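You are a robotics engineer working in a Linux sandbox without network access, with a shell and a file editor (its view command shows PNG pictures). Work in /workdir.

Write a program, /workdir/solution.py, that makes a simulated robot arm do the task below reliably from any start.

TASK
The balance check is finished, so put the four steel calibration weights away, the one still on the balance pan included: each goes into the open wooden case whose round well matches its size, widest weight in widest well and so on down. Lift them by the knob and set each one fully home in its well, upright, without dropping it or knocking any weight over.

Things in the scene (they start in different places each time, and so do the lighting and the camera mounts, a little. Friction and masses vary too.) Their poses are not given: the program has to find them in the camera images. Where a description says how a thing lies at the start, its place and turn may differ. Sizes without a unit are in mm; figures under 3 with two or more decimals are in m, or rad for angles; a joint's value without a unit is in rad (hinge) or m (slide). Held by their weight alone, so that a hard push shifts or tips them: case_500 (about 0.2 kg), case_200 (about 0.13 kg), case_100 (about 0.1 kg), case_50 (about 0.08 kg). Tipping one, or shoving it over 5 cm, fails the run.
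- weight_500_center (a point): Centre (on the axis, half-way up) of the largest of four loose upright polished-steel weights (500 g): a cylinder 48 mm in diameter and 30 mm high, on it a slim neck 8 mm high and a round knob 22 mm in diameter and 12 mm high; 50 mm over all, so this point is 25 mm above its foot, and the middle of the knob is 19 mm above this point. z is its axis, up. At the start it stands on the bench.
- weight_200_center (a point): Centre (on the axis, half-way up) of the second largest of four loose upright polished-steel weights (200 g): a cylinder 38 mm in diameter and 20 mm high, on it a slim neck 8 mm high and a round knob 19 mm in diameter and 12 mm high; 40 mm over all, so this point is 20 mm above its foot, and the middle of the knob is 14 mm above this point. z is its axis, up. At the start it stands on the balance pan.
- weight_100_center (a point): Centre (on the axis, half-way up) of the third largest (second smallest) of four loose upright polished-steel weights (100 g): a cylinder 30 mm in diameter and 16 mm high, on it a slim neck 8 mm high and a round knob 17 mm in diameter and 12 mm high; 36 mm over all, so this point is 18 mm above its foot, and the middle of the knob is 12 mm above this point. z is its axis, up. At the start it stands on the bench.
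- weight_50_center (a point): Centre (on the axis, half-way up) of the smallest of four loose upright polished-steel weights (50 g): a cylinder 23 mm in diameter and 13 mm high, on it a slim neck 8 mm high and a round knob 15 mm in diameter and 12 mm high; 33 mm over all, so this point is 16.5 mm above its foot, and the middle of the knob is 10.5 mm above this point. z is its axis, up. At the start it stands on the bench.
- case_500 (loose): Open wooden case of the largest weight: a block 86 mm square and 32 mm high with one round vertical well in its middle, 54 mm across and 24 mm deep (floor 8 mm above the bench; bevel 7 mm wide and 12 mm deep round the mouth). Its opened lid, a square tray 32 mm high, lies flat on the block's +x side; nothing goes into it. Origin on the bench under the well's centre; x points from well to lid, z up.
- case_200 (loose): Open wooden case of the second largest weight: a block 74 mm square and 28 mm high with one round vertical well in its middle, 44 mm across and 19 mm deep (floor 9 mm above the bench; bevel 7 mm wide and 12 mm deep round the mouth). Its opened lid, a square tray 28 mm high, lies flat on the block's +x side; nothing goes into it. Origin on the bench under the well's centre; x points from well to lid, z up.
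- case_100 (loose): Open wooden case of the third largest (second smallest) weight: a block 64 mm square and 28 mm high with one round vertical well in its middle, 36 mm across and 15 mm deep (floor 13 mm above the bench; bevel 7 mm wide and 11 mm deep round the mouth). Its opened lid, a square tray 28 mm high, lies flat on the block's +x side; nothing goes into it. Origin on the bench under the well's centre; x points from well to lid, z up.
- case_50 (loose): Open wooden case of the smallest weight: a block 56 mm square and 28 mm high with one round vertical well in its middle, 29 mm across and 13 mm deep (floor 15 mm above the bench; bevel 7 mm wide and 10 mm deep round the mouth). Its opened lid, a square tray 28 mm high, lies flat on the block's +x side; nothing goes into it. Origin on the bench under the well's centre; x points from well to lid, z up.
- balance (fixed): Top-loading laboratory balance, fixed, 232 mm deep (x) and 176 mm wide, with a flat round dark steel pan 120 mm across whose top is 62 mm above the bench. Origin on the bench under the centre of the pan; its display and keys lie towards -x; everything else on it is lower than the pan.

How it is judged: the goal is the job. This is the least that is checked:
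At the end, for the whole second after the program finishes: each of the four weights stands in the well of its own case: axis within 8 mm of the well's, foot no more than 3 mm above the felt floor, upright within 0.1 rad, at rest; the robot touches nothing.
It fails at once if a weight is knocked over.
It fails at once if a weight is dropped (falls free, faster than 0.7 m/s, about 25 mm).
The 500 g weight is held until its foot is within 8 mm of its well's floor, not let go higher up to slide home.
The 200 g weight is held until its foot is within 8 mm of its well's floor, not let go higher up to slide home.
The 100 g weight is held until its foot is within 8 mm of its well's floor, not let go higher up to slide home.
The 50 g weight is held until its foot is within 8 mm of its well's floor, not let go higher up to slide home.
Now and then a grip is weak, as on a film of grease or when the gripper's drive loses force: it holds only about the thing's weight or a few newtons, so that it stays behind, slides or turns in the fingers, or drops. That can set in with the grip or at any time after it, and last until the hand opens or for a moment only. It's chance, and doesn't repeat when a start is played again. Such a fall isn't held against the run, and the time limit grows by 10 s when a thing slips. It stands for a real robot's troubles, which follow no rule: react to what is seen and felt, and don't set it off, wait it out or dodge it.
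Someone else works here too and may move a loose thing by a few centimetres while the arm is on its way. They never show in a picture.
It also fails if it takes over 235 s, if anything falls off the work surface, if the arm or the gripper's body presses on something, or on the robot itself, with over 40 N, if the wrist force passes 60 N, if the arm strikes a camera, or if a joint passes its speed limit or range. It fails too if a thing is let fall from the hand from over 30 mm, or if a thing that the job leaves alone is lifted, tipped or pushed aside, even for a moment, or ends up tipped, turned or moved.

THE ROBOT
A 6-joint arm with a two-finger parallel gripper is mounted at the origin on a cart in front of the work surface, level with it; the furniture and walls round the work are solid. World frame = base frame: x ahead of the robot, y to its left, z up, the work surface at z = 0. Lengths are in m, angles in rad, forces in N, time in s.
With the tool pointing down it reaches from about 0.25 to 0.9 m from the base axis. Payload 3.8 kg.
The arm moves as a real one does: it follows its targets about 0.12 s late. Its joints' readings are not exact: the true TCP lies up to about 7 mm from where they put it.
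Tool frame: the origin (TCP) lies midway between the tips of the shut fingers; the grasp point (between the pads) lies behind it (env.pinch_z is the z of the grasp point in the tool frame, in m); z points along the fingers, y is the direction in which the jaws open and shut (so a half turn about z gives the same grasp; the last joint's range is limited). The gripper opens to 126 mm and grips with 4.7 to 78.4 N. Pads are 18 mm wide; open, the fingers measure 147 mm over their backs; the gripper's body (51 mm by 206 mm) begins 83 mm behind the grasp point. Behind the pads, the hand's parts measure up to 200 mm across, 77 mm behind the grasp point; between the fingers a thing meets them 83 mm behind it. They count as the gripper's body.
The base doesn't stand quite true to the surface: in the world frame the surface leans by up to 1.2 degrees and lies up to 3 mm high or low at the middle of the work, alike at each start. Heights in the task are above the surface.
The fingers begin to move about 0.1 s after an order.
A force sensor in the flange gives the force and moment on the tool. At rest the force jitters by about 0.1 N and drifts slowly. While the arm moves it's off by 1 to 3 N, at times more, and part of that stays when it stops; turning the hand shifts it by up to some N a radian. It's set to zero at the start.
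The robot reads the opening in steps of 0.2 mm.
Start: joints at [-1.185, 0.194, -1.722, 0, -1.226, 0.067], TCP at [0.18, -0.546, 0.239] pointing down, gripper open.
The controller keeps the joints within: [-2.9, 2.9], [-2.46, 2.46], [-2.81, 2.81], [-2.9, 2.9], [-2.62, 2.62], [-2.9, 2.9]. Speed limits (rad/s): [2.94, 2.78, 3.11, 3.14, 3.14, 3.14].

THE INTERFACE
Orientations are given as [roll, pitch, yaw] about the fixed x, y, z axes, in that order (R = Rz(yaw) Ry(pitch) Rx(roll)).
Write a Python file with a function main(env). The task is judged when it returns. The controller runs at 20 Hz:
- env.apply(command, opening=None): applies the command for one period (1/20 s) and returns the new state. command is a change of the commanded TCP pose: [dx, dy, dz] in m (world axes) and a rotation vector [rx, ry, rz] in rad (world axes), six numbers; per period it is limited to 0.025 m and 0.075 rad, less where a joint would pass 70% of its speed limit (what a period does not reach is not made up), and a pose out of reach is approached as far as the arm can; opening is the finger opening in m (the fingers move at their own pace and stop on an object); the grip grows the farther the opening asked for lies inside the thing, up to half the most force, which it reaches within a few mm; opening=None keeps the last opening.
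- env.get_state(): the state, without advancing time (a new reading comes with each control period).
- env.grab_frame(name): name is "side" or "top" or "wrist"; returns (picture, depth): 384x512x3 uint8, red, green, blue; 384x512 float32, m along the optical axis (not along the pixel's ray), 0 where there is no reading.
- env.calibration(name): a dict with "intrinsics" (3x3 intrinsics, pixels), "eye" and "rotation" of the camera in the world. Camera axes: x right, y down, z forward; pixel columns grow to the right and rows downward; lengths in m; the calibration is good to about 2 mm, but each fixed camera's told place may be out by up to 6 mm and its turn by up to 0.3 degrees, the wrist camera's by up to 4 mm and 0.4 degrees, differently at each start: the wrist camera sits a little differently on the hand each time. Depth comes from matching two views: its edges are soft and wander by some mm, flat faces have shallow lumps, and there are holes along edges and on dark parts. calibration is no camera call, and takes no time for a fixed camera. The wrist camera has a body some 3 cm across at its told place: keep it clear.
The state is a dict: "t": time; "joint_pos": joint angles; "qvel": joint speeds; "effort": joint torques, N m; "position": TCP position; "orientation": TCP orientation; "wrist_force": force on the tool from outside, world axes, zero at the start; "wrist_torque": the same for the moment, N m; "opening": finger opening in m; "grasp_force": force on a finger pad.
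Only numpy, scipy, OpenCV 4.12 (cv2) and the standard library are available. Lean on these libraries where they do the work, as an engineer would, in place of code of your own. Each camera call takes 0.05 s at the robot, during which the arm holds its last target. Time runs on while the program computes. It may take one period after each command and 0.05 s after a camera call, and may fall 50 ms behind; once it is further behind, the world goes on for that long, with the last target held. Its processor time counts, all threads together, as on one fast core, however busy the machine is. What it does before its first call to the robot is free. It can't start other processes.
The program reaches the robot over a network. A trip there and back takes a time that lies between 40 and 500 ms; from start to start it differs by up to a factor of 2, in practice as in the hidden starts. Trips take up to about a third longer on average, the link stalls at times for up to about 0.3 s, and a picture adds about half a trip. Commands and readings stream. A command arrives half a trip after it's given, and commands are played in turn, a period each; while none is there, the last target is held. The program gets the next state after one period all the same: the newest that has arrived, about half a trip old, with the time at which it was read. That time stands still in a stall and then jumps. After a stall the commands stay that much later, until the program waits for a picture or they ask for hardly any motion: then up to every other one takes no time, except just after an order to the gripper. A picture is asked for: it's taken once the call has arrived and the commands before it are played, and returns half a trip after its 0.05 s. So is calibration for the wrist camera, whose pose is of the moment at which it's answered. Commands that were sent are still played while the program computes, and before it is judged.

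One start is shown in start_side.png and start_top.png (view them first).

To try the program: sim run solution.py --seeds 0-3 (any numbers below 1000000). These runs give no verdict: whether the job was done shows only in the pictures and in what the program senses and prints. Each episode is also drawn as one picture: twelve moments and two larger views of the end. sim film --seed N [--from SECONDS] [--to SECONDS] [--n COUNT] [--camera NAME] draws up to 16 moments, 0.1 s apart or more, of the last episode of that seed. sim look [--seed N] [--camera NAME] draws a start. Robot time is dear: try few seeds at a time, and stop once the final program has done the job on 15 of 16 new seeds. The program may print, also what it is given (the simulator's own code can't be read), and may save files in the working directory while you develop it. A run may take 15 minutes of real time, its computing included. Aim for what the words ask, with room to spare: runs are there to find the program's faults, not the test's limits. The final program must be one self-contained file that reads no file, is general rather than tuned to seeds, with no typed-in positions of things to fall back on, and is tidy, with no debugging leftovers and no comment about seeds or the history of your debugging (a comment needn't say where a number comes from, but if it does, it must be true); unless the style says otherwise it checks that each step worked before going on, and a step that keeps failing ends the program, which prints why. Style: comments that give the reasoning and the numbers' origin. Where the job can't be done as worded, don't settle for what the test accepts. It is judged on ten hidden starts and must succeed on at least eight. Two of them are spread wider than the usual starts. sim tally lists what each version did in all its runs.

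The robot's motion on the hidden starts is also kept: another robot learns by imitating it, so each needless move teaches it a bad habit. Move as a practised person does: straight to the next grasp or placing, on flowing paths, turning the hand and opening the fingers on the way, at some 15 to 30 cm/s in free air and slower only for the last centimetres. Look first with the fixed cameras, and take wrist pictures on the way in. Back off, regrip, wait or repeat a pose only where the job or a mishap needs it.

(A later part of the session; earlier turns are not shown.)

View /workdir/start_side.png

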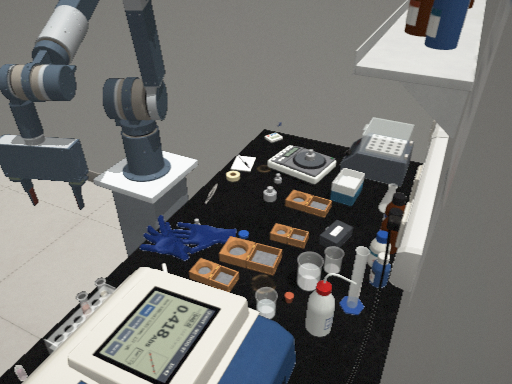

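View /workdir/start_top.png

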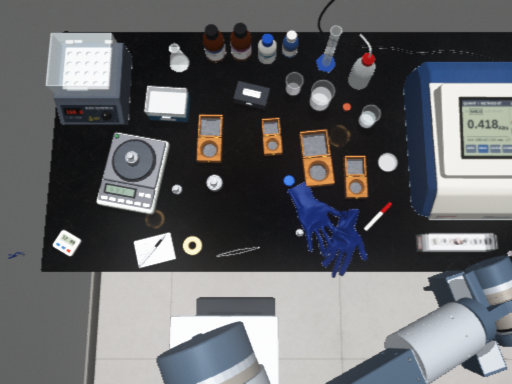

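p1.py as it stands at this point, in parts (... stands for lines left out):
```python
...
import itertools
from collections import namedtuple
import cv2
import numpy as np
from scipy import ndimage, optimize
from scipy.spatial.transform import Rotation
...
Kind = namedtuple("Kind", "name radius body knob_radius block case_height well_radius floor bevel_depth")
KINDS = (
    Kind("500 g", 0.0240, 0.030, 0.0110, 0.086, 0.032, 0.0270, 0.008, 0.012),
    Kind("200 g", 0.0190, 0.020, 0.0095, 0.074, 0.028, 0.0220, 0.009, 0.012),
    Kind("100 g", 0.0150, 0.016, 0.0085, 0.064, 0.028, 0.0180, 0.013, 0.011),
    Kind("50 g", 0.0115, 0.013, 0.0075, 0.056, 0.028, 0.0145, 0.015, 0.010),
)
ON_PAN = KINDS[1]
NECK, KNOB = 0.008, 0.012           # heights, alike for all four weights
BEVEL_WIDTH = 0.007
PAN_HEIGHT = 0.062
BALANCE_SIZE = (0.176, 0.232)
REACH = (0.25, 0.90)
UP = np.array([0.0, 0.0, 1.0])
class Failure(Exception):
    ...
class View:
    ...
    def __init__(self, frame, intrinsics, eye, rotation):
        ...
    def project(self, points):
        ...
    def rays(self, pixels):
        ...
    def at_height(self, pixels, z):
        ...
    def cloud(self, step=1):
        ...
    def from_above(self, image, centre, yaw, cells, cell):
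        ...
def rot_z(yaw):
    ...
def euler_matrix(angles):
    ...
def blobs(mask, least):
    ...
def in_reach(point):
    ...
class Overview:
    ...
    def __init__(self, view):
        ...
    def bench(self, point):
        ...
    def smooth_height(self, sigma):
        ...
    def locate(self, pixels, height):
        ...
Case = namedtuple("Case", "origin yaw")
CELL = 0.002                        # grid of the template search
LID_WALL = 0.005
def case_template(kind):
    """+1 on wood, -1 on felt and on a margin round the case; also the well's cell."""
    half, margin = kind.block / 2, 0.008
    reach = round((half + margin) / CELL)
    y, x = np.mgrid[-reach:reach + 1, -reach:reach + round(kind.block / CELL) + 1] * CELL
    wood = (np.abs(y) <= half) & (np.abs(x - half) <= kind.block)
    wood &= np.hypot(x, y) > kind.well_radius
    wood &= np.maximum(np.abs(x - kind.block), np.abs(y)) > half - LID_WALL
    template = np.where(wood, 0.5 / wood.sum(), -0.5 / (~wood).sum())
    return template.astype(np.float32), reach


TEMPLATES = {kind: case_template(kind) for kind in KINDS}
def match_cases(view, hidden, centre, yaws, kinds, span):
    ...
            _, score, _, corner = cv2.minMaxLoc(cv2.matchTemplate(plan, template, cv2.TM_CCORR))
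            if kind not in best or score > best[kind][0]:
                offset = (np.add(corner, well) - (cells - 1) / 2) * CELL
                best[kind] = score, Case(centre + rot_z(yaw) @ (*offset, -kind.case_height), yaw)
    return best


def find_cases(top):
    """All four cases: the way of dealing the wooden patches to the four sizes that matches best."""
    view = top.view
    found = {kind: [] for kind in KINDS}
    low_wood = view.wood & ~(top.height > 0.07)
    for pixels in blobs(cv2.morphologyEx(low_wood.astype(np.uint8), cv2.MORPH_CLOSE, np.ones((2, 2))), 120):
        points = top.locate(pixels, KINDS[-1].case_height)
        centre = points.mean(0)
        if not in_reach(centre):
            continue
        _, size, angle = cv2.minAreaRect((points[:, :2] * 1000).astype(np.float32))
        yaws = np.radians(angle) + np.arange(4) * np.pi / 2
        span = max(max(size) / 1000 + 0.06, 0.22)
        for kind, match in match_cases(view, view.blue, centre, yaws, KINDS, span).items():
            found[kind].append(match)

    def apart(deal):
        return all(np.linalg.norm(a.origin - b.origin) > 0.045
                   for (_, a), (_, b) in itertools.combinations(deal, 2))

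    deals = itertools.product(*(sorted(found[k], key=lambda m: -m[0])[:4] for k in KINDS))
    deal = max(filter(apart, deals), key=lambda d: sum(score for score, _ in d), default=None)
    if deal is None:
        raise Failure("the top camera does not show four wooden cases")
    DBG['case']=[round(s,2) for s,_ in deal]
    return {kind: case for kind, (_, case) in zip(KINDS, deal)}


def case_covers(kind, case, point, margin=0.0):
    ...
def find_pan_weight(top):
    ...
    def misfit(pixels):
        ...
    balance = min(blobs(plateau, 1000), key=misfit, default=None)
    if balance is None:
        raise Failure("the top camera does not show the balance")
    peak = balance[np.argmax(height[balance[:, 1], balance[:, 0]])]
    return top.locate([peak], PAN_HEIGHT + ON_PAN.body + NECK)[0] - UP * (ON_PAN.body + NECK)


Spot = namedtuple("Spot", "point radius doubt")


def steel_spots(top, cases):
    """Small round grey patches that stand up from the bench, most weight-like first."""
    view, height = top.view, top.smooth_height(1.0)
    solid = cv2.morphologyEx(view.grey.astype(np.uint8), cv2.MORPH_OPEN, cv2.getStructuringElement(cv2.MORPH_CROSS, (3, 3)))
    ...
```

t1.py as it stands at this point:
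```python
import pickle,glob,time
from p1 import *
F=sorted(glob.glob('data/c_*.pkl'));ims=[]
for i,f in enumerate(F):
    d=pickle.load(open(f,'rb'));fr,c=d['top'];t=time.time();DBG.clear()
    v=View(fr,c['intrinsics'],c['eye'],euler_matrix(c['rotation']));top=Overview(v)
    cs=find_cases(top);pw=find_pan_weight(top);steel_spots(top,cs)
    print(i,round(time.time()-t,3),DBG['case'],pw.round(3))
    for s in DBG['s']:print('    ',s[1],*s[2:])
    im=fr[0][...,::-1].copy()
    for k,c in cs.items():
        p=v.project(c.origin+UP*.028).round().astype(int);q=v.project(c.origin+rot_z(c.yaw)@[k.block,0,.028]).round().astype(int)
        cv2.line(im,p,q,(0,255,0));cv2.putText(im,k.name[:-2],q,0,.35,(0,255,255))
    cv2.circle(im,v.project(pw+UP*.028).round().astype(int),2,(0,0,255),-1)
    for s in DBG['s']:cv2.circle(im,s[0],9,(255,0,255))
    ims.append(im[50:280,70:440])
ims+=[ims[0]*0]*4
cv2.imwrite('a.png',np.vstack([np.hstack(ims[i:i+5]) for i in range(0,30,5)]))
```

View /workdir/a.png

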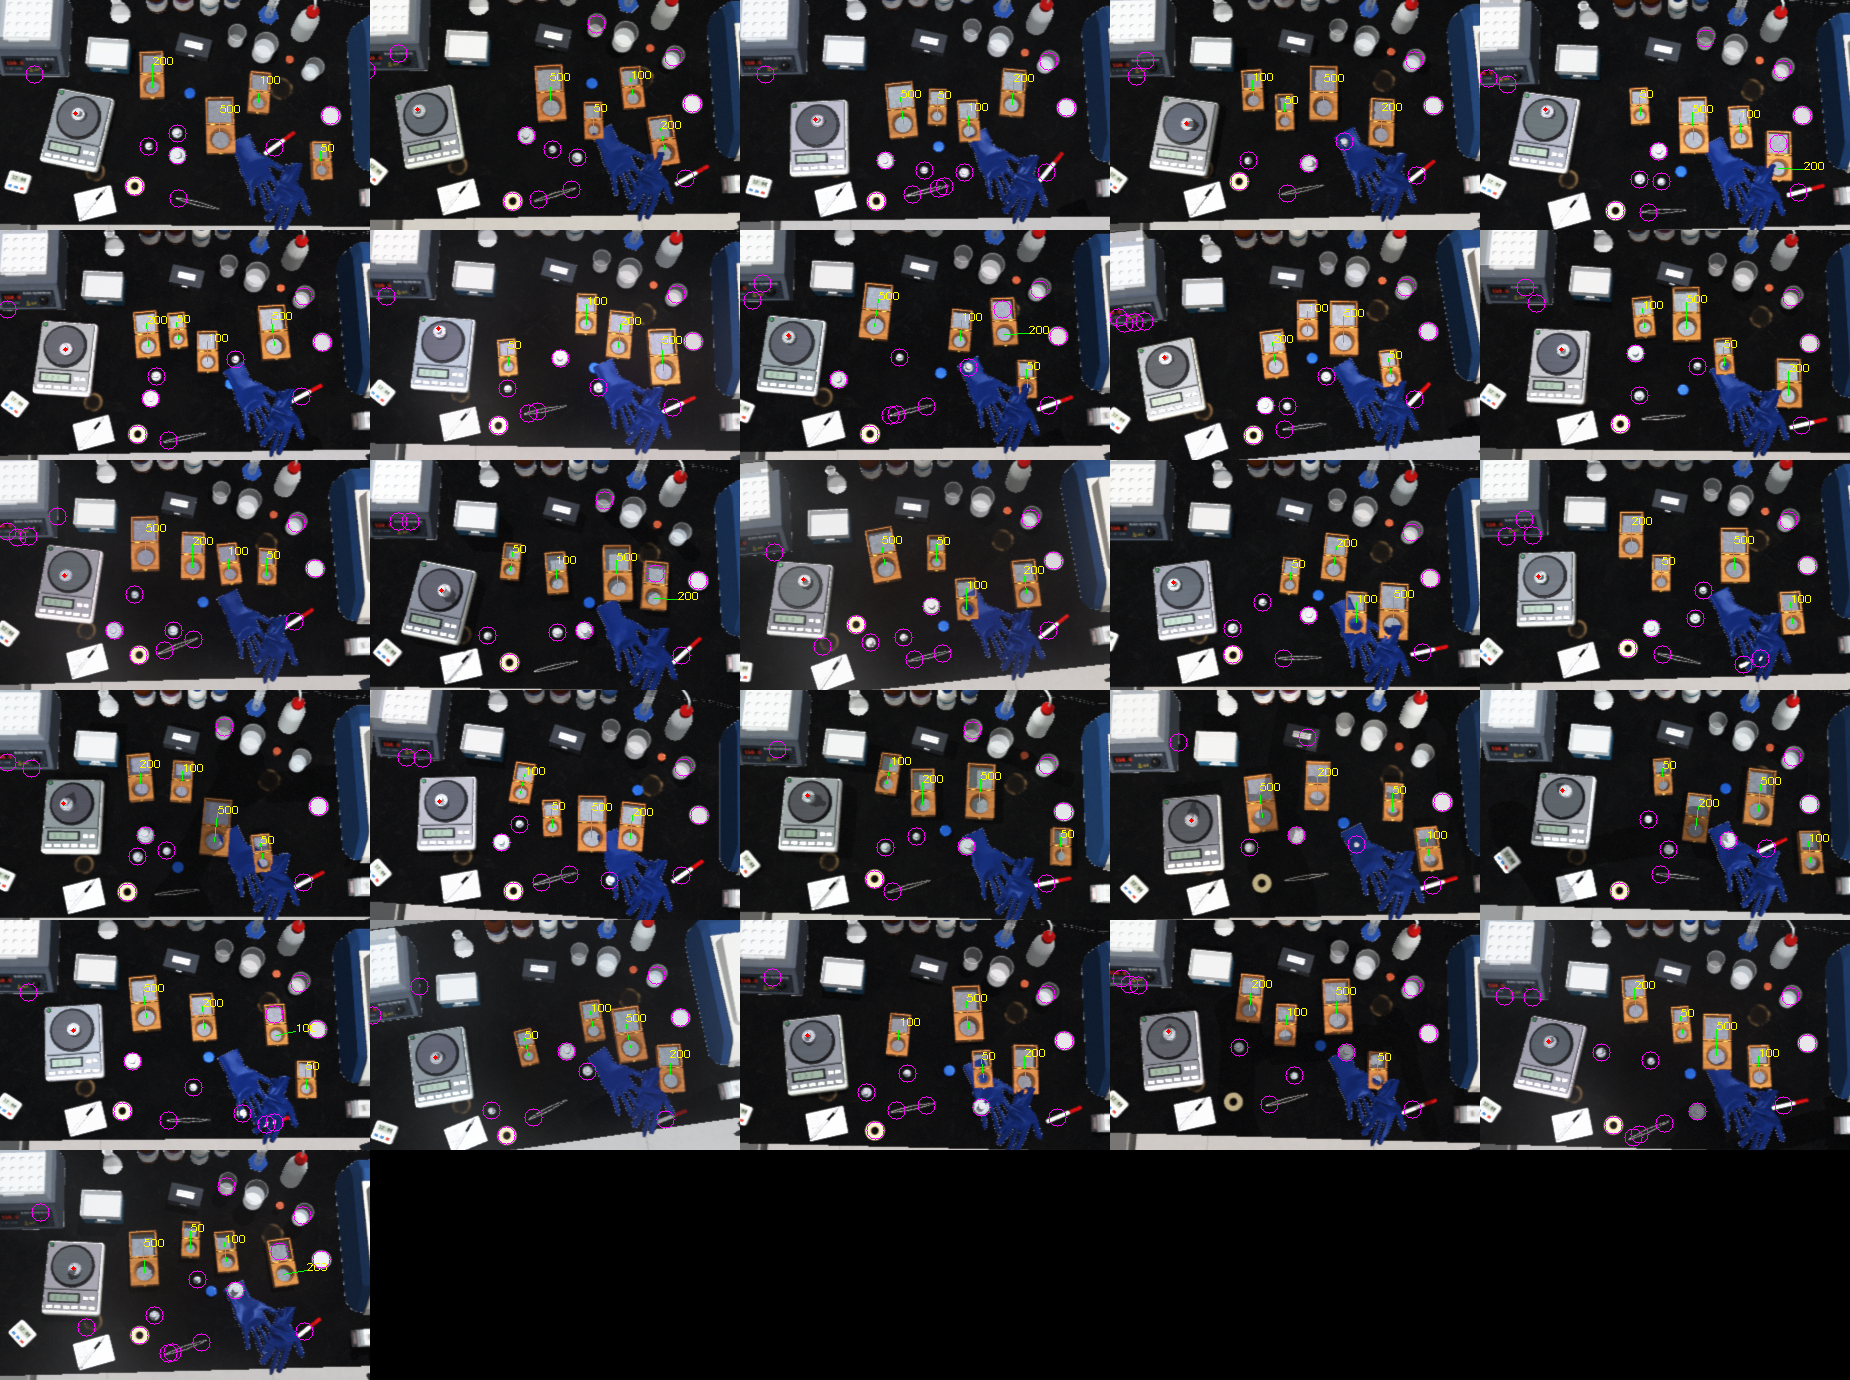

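```bash
cd /workdir; python3 - <<'E'
s=open('p1.py').read()
s=s.replace('''        _, size, angle = cv2.minAreaRect((points[:, :2] * 1000).astype(np.float32))
        yaws = np.radians(angle) + np.arange(4) * np.pi / 2
        span = max(max(size) / 1000 + 0.06, 0.22)
''','''        span = max(2 * np.linalg.norm(points - centre, axis=1).max() + 0.04, 0.22)
        yaws = square_direction(view, pixels, centre, span) + np.arange(4) * np.pi / 2
''')
s=s.replace('''def find_cases(top):''','''def square_direction(view, pixels, centre, span):
    """Direction of a patch's straight edges, modulo a quarter turn; round edges cancel out."""
    patch = np.zeros(view.value.shape, np.float32)
    patch[pixels[:, 1], pixels[:, 0]] = 1
    plan = cv2.GaussianBlur(view.from_above(patch, centre, 0.0, int(span / CELL), CELL), (0, 0), 2)
    along_y, along_x = np.gradient(plan)
    slope = along_x + 1j * along_y
    return np.angle(np.sum(np.abs(slope) ** 2 * np.exp(4j * np.angle(slope)))) / 4


def find_cases(top):''')
s=s.replace('''    template = np.where(wood, 0.5 / wood.sum(), -0.5 / (~wood).sum())
''','''    # The lid's thin walls alone tell which way the case points, so they count threefold.
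    plus = wood * np.where(x > half, 3.0, 1.0)
    template = 0.5 * plus / plus.sum() - 0.5 * ~wood / (~wood).sum()
''')
i=s.index('Spot = namedtuple')
s=s[:i]+'''Spot = namedtuple("Spot", "foot doubt")


def steel_spots(top, cases):
    """Small grey patches that may be weights on the bench, each with its misfit to every kind."""
    view, height = top.view, top.smooth_height(1.0)
    cross = cv2.getStructuringElement(cv2.MORPH_CROSS, (3, 3))
    near_blue = cv2.dilate(view.blue.astype(np.uint8), cross, iterations=2)
    spots = []
    for pixels in blobs(cv2.morphologyEx(view.grey.astype(np.uint8), cv2.MORPH_OPEN, cross), 8):
        if len(pixels) > 400:
            continue
        points = top.locate(pixels, 0.025)
        centre, radius = cv2.minEnclosingCircle((points[:, :2] * 1000).astype(np.float32))
        foot = np.array([*centre, 0.0]) / 1000
        foot[2] = top.bench(foot)
        if not in_reach(foot) or any(case_covers(k, c, foot) for k, c in cases.items()):
            continue
        spread = np.linalg.eigvalsh(np.cov(points[:, :2].T))
        oval = 1 - np.sqrt(spread[0] / spread[1])
        rise = height[pixels[:, 1], pixels[:, 0]].max()
        # A glove may hide all but the knob: there a patch can be smaller, less round and higher.
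        lenient = 3.0 if near_blue[pixels[:, 1], pixels[:, 0]].any() else 1.0
        doubt = {}
        for kind in KINDS:
            # Blur and perspective add about 1.5 mm to the radius; the soft depth
            # shows about 1.5 times the body's height.
            wider = radius / 1000 - kind.radius - 0.0015
            higher = rise - 1.5 * kind.body
            doubt[kind] = ((wider / (0.0015 * (lenient if wider < 0 else 1))) ** 2
                           + (higher / (0.004 * (np.sqrt(lenient) if higher > 0 else 1))) ** 2
                           + (oval / (0.07 * lenient)) ** 2)
        spots.append(Spot(foot, doubt))
    return spots


def deal_spots(spots, kinds):
    """Give each kind its own spot, with the least misfit over all."""
    if len(spots) < len(kinds):
        raise Failure("the top camera does not show all the weights")
    rows, cols = optimize.linear_sum_assignment([[spot.doubt[kind] for spot in spots] for kind in kinds])
    return {kinds[r]: spots[c] for r, c in zip(rows, cols)}
DBG={}
'''
open('p1.py','w').write(s)
s=open('t1.py').read()
s=s.replace(";steel_spots(top,cs)",";sp=steel_spots(top,cs);ks=[KINDS[0],*KINDS[2:]];dl=deal_spots(sp,ks)")
s=s.replace("    for s in DBG['s']:print('    ',s[1],*s[2:])\n","")
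s=s.replace("pw.round(3))","[round(c.yaw,2).item() for c in cs.values()],[(round(dl[k].doubt[k]),round(min(s.doubt[k] for s in sp if not any(s is x for x in dl.values())))) for k in ks])")
s=s.replace("for s in DBG['s']:cv2.circle(im,s[0],9,(255,0,255))","for k,s in dl.items():cv2.putText(im,k.name[:-2],v.project(s.foot+UP*.025).round().astype(int),0,.35,(255,0,255))")
open('t1.py','w').write(s)
E
python3 t1.py
```

View /workdir/a.png

```text
0 0.073 [0.74, 0.71, 0.69, 0.65] [0.02, 0.04, -0.09, -0.0] [(1, 52), (0, 76), (1, 95)]
1 0.069 [0.75, 0.62, 0.72, 0.72] [0.05, 0.12, 0.06, -0.01] [(2, 49), (1, 45), (3, 73)]
2 0.066 [0.75, 0.7, 0.75, 0.75] [0.1, -0.11, 0.04, -0.04] [(2, 55), (2, 90), (1, 91)]
3 0.064 [0.75, 0.69, 0.74, 0.71] [-0.05, -0.1, 0.04, -0.0] [(1, 48), (2, 52), (1, 63)]
4 0.073 [0.73, 0.62, 0.73, 0.7] [-0.02, -0.06, 0.03, 0.03] [(1, 54), (0, 87), (1, 80)]
5 0.061 [0.72, 0.71, 0.74, 0.71] [0.03, 0.08, -0.0, 0.07] [(1, 64), (1, 91), (0, 89)]
6 0.07 [0.69, 0.69, 0.72, 0.68] [0.06, -0.08, -0.03, 0.11] [(1, 61), (1, 100), (1, 89)]
7 0.062 [0.75, 0.71, 0.76, 0.6] [-0.12, 0.04, -0.12, -0.04] [(2, 49), (1, 77), (1, 56)]
8 0.063 [0.71, 0.73, 0.7, 0.66] [-0.11, 0.02, -0.09, -0.01] [(1, 55), (2, 83), (1, 57)]
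9 0.065 [0.75, 0.65, 0.73, 0.66] [0.02, -0.05, 0.11, 0.05] [(1, 57), (3, 81), (1, 125)]
10 0.064 [0.71, 0.72, 0.71, 0.68] [0.0, -0.04, 0.07, -0.06] [(3, 60), (1, 83), (2, 83)]
11 0.066 [0.72, 0.7, 0.78, 0.73] [0.03, -0.08, 0.09, -0.08] [(1, 46), (1, 56), (1, 93)]
12 0.062 [0.72, 0.66, 0.66, 0.7] [0.1, -0.02, -0.06, -0.1] [(2, 47), (0, 61), (2, 53)]
13 0.058 [0.66, 0.73, 0.56, 0.71] [-0.07, -0.12, -0.08, -0.09] [(2, 59), (1, 84), (1, 89)]
14 0.059 [0.7, 0.72, 0.7, 0.7] [-0.05, -0.03, 0.03, -0.04] [(1, 11), (0, 12), (1, 12)]
15 0.065 [0.79, 0.72, 0.74, 0.59] [-0.11, 0.09, -0.07, 0.07] [(3, 52), (1, 81), (1, 127)]
16 0.06 [0.77, 0.71, 0.74, 0.74] [0.05, -0.04, -0.09, 0.11] [(2, 52), (2, 88), (1, 66)]
17 0.061 [0.72, 0.74, 0.75, 0.63] [-0.02, 0.05, -0.11, -0.03] [(0, 48), (3, 51), (1, 52)]
18 0.06 [0.73, 0.71, 0.69, 0.63] [0.1, -0.06, 0.08, -0.1] [(1, 91), (2, 69), (2, 40)]
19 0.062 [0.72, 0.77, 0.71, 0.69] [-0.11, -0.1, 0.04, 0.07] [(0, 68), (1, 86), (2, 62)]
20 0.058 [0.75, 0.73, 0.7, 0.71] [0.1, 0.06, 0.07, -0.02] [(1, 29), (3, 10), (1, 9)]
21 0.064 [0.7, 0.65, 0.74, 0.73] [-0.0, -0.13, -0.01, 0.11] [(4, 65), (1, 56), (3, 50)]
22 0.061 [0.73, 0.63, 0.78, 0.56] [0.09, 0.04, -0.06, 0.07] [(1, 38), (0, 50), (1, 57)]
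23 0.064 [0.73, 0.71, 0.77, 0.6] [0.06, -0.06, -0.01, -0.01] [(0, 82), (2, 102), (0, 90)]
24 0.06 [0.71, 0.71, 0.71, 0.7] [0.01, 0.1, 0.04, 0.11] [(1, 54), (4, 90), (2, 51)]
25 0.065 [0.73, 0.66, 0.73, 0.71] [0.04, 0.13, 0.07, -0.04] [(1, 54), (2, 38), (0, 58)]
```

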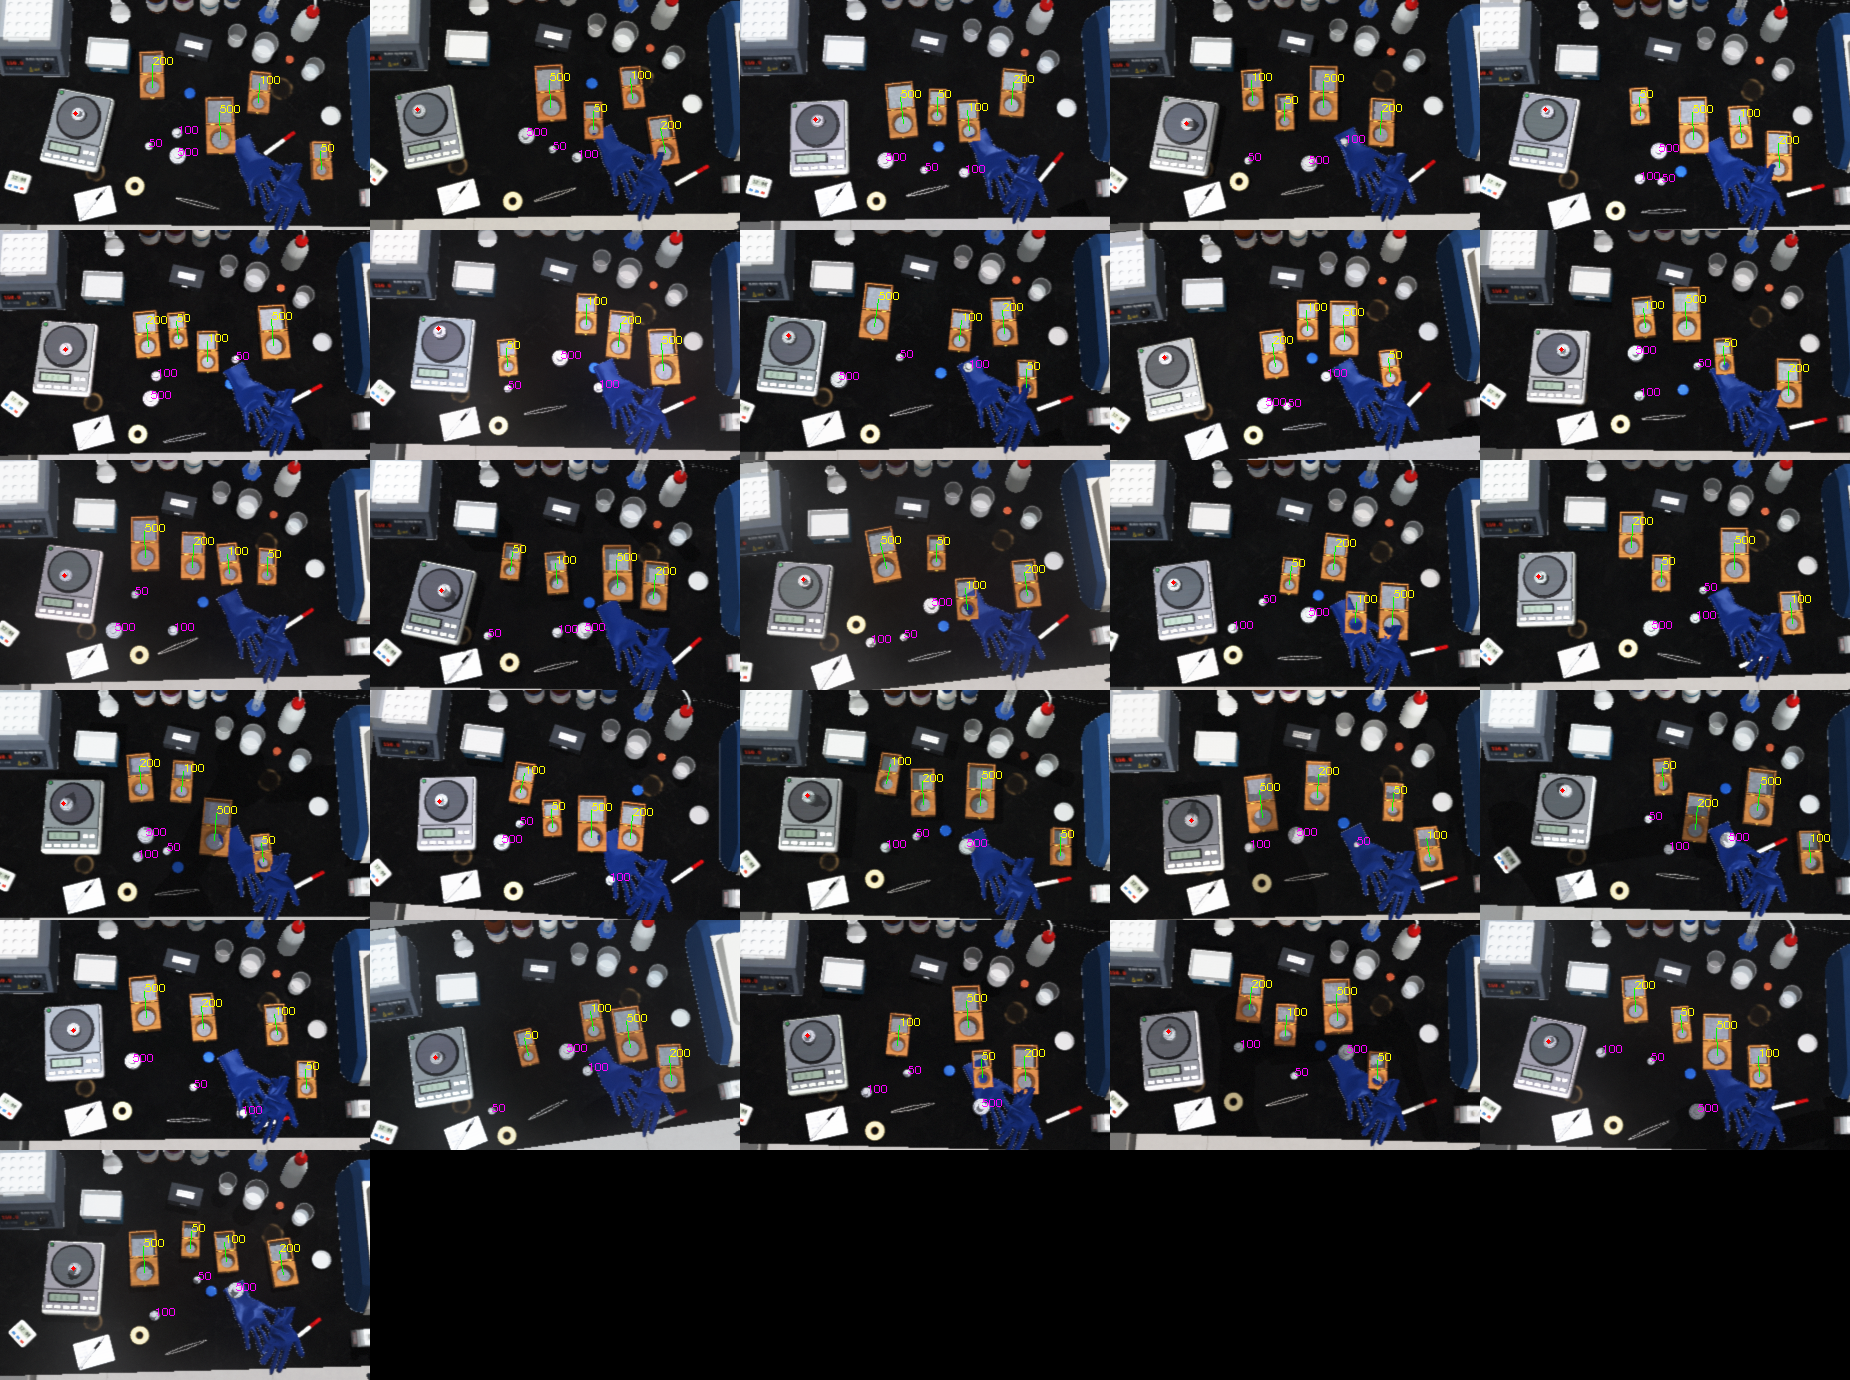

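```bash
cd /workdir; cp p1.py cap2.py; cat >> cap2.py <<'E'
import pickle,time
def main(env):
    c=env.calibration('top');fr=env.grab_frame('top');wc=env.calibration('wrist');s=env.get_state()
    top=Overview(View(fr,c['intrinsics'],c['eye'],euler_matrix(c['rotation'])))
    cs=find_cases(top);pw=find_pan_weight(top);dl=deal_spots(steel_spots(top,cs),[KINDS[0],*KINDS[2:]])
    T=[('w',KINDS.index(k),v.foot,0) for k,v in dl.items()]+[('w',1,pw,0)]+[('c',KINDS.index(k),v.origin,v.yaw) for k,v in cs.items()]
    T.sort(key=lambda t:t[2][1])
    pos=s['position'].copy();R=euler_matrix(s['orientation']);log=[];out=[]
    for typ,k,p,yaw in T:
        K=KINDS[k]
        goal=p+([0,0,K.body+.02+.045] if typ=='w' else [-.02,0,K.case_height+K.body+.035])
        Rg=euler_matrix([np.pi,0,0]);rv=Rotation.from_matrix(Rg@R.T).as_rotvec();R=Rg
        n=int(max(np.linalg.norm(goal-pos)/.25*1.5*20,14));u=np.linspace(0,1,n+1);u=u*u*(3-2*u)
        P=pos+np.outer(u,goal-pos)+np.outer(np.sin(u*np.pi),[0,0,.02])
        op=.045 if typ=='w' else 2*K.knob_radius
        for d,du,q in zip(np.diff(P,axis=0),np.diff(u),P[1:]):
            log.append((q,env.apply([*d,*(rv*du)],op)))
        pos=goal
        f1=env.grab_frame('wrist');s1=env.get_state();s1b=env.apply(np.zeros(6))
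        f2=env.grab_frame('wrist');s2=env.get_state()
        print(typ,k,log[-1][1]['t'],s1['t'],s2['t'],((s1['position']-goal)*1e3).round(2),((s1b['position']-goal)*1e3).round(2),((s2['position']-goal)*1e3).round(2),s2['wrist_force'].round(2),s2['opening'])
        out.append(dict(typ=typ,k=k,p=p,yaw=yaw,f1=f1,s1=s1,f2=f2,s2=s2))
    pickle.dump(dict(out=out,log=log,wc=wc,s0=s,plane=top.plane),open('data/w_%d.pkl'%(time.time()*1000%1e9),'wb'))
E
for s in 111 120 129; do sim run cap2.py --seeds $s; done
cat > v3.py <<'E'
import pickle,glob,numpy as np,cv2
for j,f in enumerate(sorted(glob.glob('data/w_*'))):
    o=pickle.load(open(f,'rb'))['out'];r=[];dd=[]
    for e in o:
        r.append(e['f2'][0][...,::-1]);D=e['f2'][1];h=cv2.applyColorMap(np.clip((.32-D)/.2*255,0,255).astype('u1'),cv2.COLORMAP_TURBO);h[D==0]=0;dd.append(h)
    cv2.imwrite('w%d.png'%j,np.vstack([np.hstack(r[:4]),np.hstack(dd[:4]),np.hstack(r[4:]),np.hstack(dd[4:])]))
E
python3 v3.py
```

View /workdir/w0.png

View /workdir/w2.png

```text
seed 111: ran (21.39 s, 0.09 s of it while the program computed)
  peaks (forces smoothed over 0.04 s; joint_speed as a share of its limit): {'wrist_N': 1.73, 'joint_speed': 0.22}
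  printed:
    c 2 2.7667 3.425 4.1333 [-0.38 -0.84  2.09] [-0.25 -0.97  2.11] [ 0.22 -0.75  1.13] [-1.88  1.81  0.29] 0.017025
    c 3 5.1833 5.925 6.625 [0.24 0.47 0.5 ] [0.32 0.43 0.47] [0.67 0.25 0.47] [-2.27  1.78  0.31] 0.014981999999999999
    w 3 7.4333 8.1 8.8083 [ 0.51 -2.53  2.22] [ 0.64 -2.3   2.22] [ 1.28 -0.97  2.22] [-2.28  1.33  0.24] 0.044946
    c 1 9.8 10.475 11.1917 [ 0.17  0.41 -0.1 ] [ 0.18  0.42 -0.09] [-0.3   0.03 -0.03] [-1.86  2.05  0.48] 0.019067999999999998
    w 0 11.8917 12.5583 13.2667 [ 0.93 -2.39  3.55] [ 1.18 -2.2   3.54] [ 0.19 -0.74  1.19] [-1.5   2.45  0.58] 0.044946
    c 0 13.9667 14.625 15.3417 [-1.5   0.37 -0.55] [-1.34  0.4  -0.5 ] [-0.16 -0.5   0.02] [-1.7   2.08  0.07] 0.022019
    w 2 16.0417 16.7 17.4167 [ 0.42 -0.95  3.37] [ 0.54 -0.93  3.37] [-0.31 -1.13  0.79] [-1.78  2.18  0.1 ] 0.044946
    w 1 18.5167 19.1833 19.8833 [0.53 0.1  1.03] [0.48 0.08 1.02] [0.33 0.01 1.01] [-1.9   1.8   0.12] 0.044946
seed 111 drawn, picture: /workdir/pics/film_29_111.png
1 run
seed 120: ran (21.68 s, 0.06 s of it while the program computed)
  peaks (forces smoothed over 0.04 s; joint_speed as a share of its limit): {'wrist_N': 1.84, 'joint_speed': 0.23}
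  printed:
    c 3 2.525 3.075 3.675 [-0.64 -0.72  2.16] [-0.44 -0.92  2.2 ] [ 0.11 -0.79  1.13] [-1.63 -0.53  0.12] 0.014981999999999999
    c 2 4.775 5.3333 5.9333 [ 0.62 -0.02  0.25] [ 0.62 -0.01  0.27] [ 0.61 -0.01  0.24] [-1.65 -1.    0.02] 0.017025
    w 2 7.4333 7.9833 8.5833 [ 0.41 -0.53  1.87] [ 0.51 -0.67  1.88] [ 0.83 -1.02  1.88] [-1.17 -0.47  0.17] 0.044946
    c 1 10.1833 10.7417 11.3417 [ 0.24 -0.15  0.66] [ 0.2  -0.14  0.64] [ 0.14 -0.14  0.67] [-1.32 -0.59  0.02] 0.019067999999999998
    w 3 12.2917 12.85 13.45 [-0.33 -1.29  1.68] [-0.03 -1.18  1.68] [ 0.87 -0.97  1.69] [-1.46 -0.26  0.16] 0.044946
    c 0 14.9 15.4583 16.0583 [0.27 0.12 0.67] [0.23 0.12 0.66] [0.11 0.11 0.66] [-1.47 -0.72  0.34] 0.022019
    w 0 16.7583 17.3083 17.9083 [-0.51 -2.05  1.48] [-0.17 -1.89  1.5 ] [ 0.84 -0.89  1.57] [-1.01 -0.5   0.05] 0.044946
    w 1 19.0583 19.6167 20.2167 [ 0.29 -0.06  1.29] [ 0.24 -0.08  1.29] [ 0.11 -0.15  1.27] [-1.61 -0.68  0.17] 0.044946
seed 120 drawn, picture: /workdir/pics/film_30_120.png
1 run
seed 129: ran (23.05 s, 0.07 s of it while the program computed)
  peaks (forces smoothed over 0.04 s; joint_speed as a share of its limit): {'wrist_N': 1.69, 'joint_speed': 0.19}
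  printed:
    c 1 3.1 3.7833 4.5083 [-0.08 -0.69  1.28] [ 0.   -0.76  1.34] [ 0.42 -0.49  0.98] [2.08 3.21 0.05] 0.019067999999999998
    c 3 5.2583 5.9417 6.6667 [0.56 0.36 1.04] [0.64 0.31 1.06] [0.81 0.24 1.05] [2.01 2.66 0.27] 0.014981999999999999
    w 0 7.3667 8.05 8.775 [-1.31 -0.2   0.08] [-1.21 -0.24  0.1 ] [-0.97 -0.36  0.1 ] [1.98 3.48 0.28] 0.044946
    c 0 10.125 10.8083 11.5417 [ 1.2  -0.41  1.62] [ 1.11 -0.39  1.58] [ 0.94 -0.33  1.59] [ 1.51  3.09 -0.13] 0.022019
    w 3 12.8917 13.575 14.3083 [-0.03 -0.38  0.98] [ 0.04 -0.36  0.98] [ 0.22 -0.35  0.98] [2.01 2.39 0.11] 0.044946
    c 2 15.0083 15.6917 16.4167 [-0.43 -1.39  0.92] [-0.32 -1.39  0.9 ] [ 0.07 -0.76  0.92] [ 1.99  2.79 -0.29] 0.017025
    w 2 17.3167 18.0083 18.7333 [0.94 0.1  1.68] [0.98 0.12 1.69] [ 0.11 -0.17  1.11] [2.32 2.8  0.15] 0.044946
    w 1 20.1333 20.8167 21.5417 [ 0.64 -1.21  1.32] [ 0.55 -1.19  1.28] [ 0.19 -0.84  1.31] [2.3  3.04 0.26] 0.044946
seed 129 drawn, picture: /workdir/pics/film_31_129.png
1 run
```

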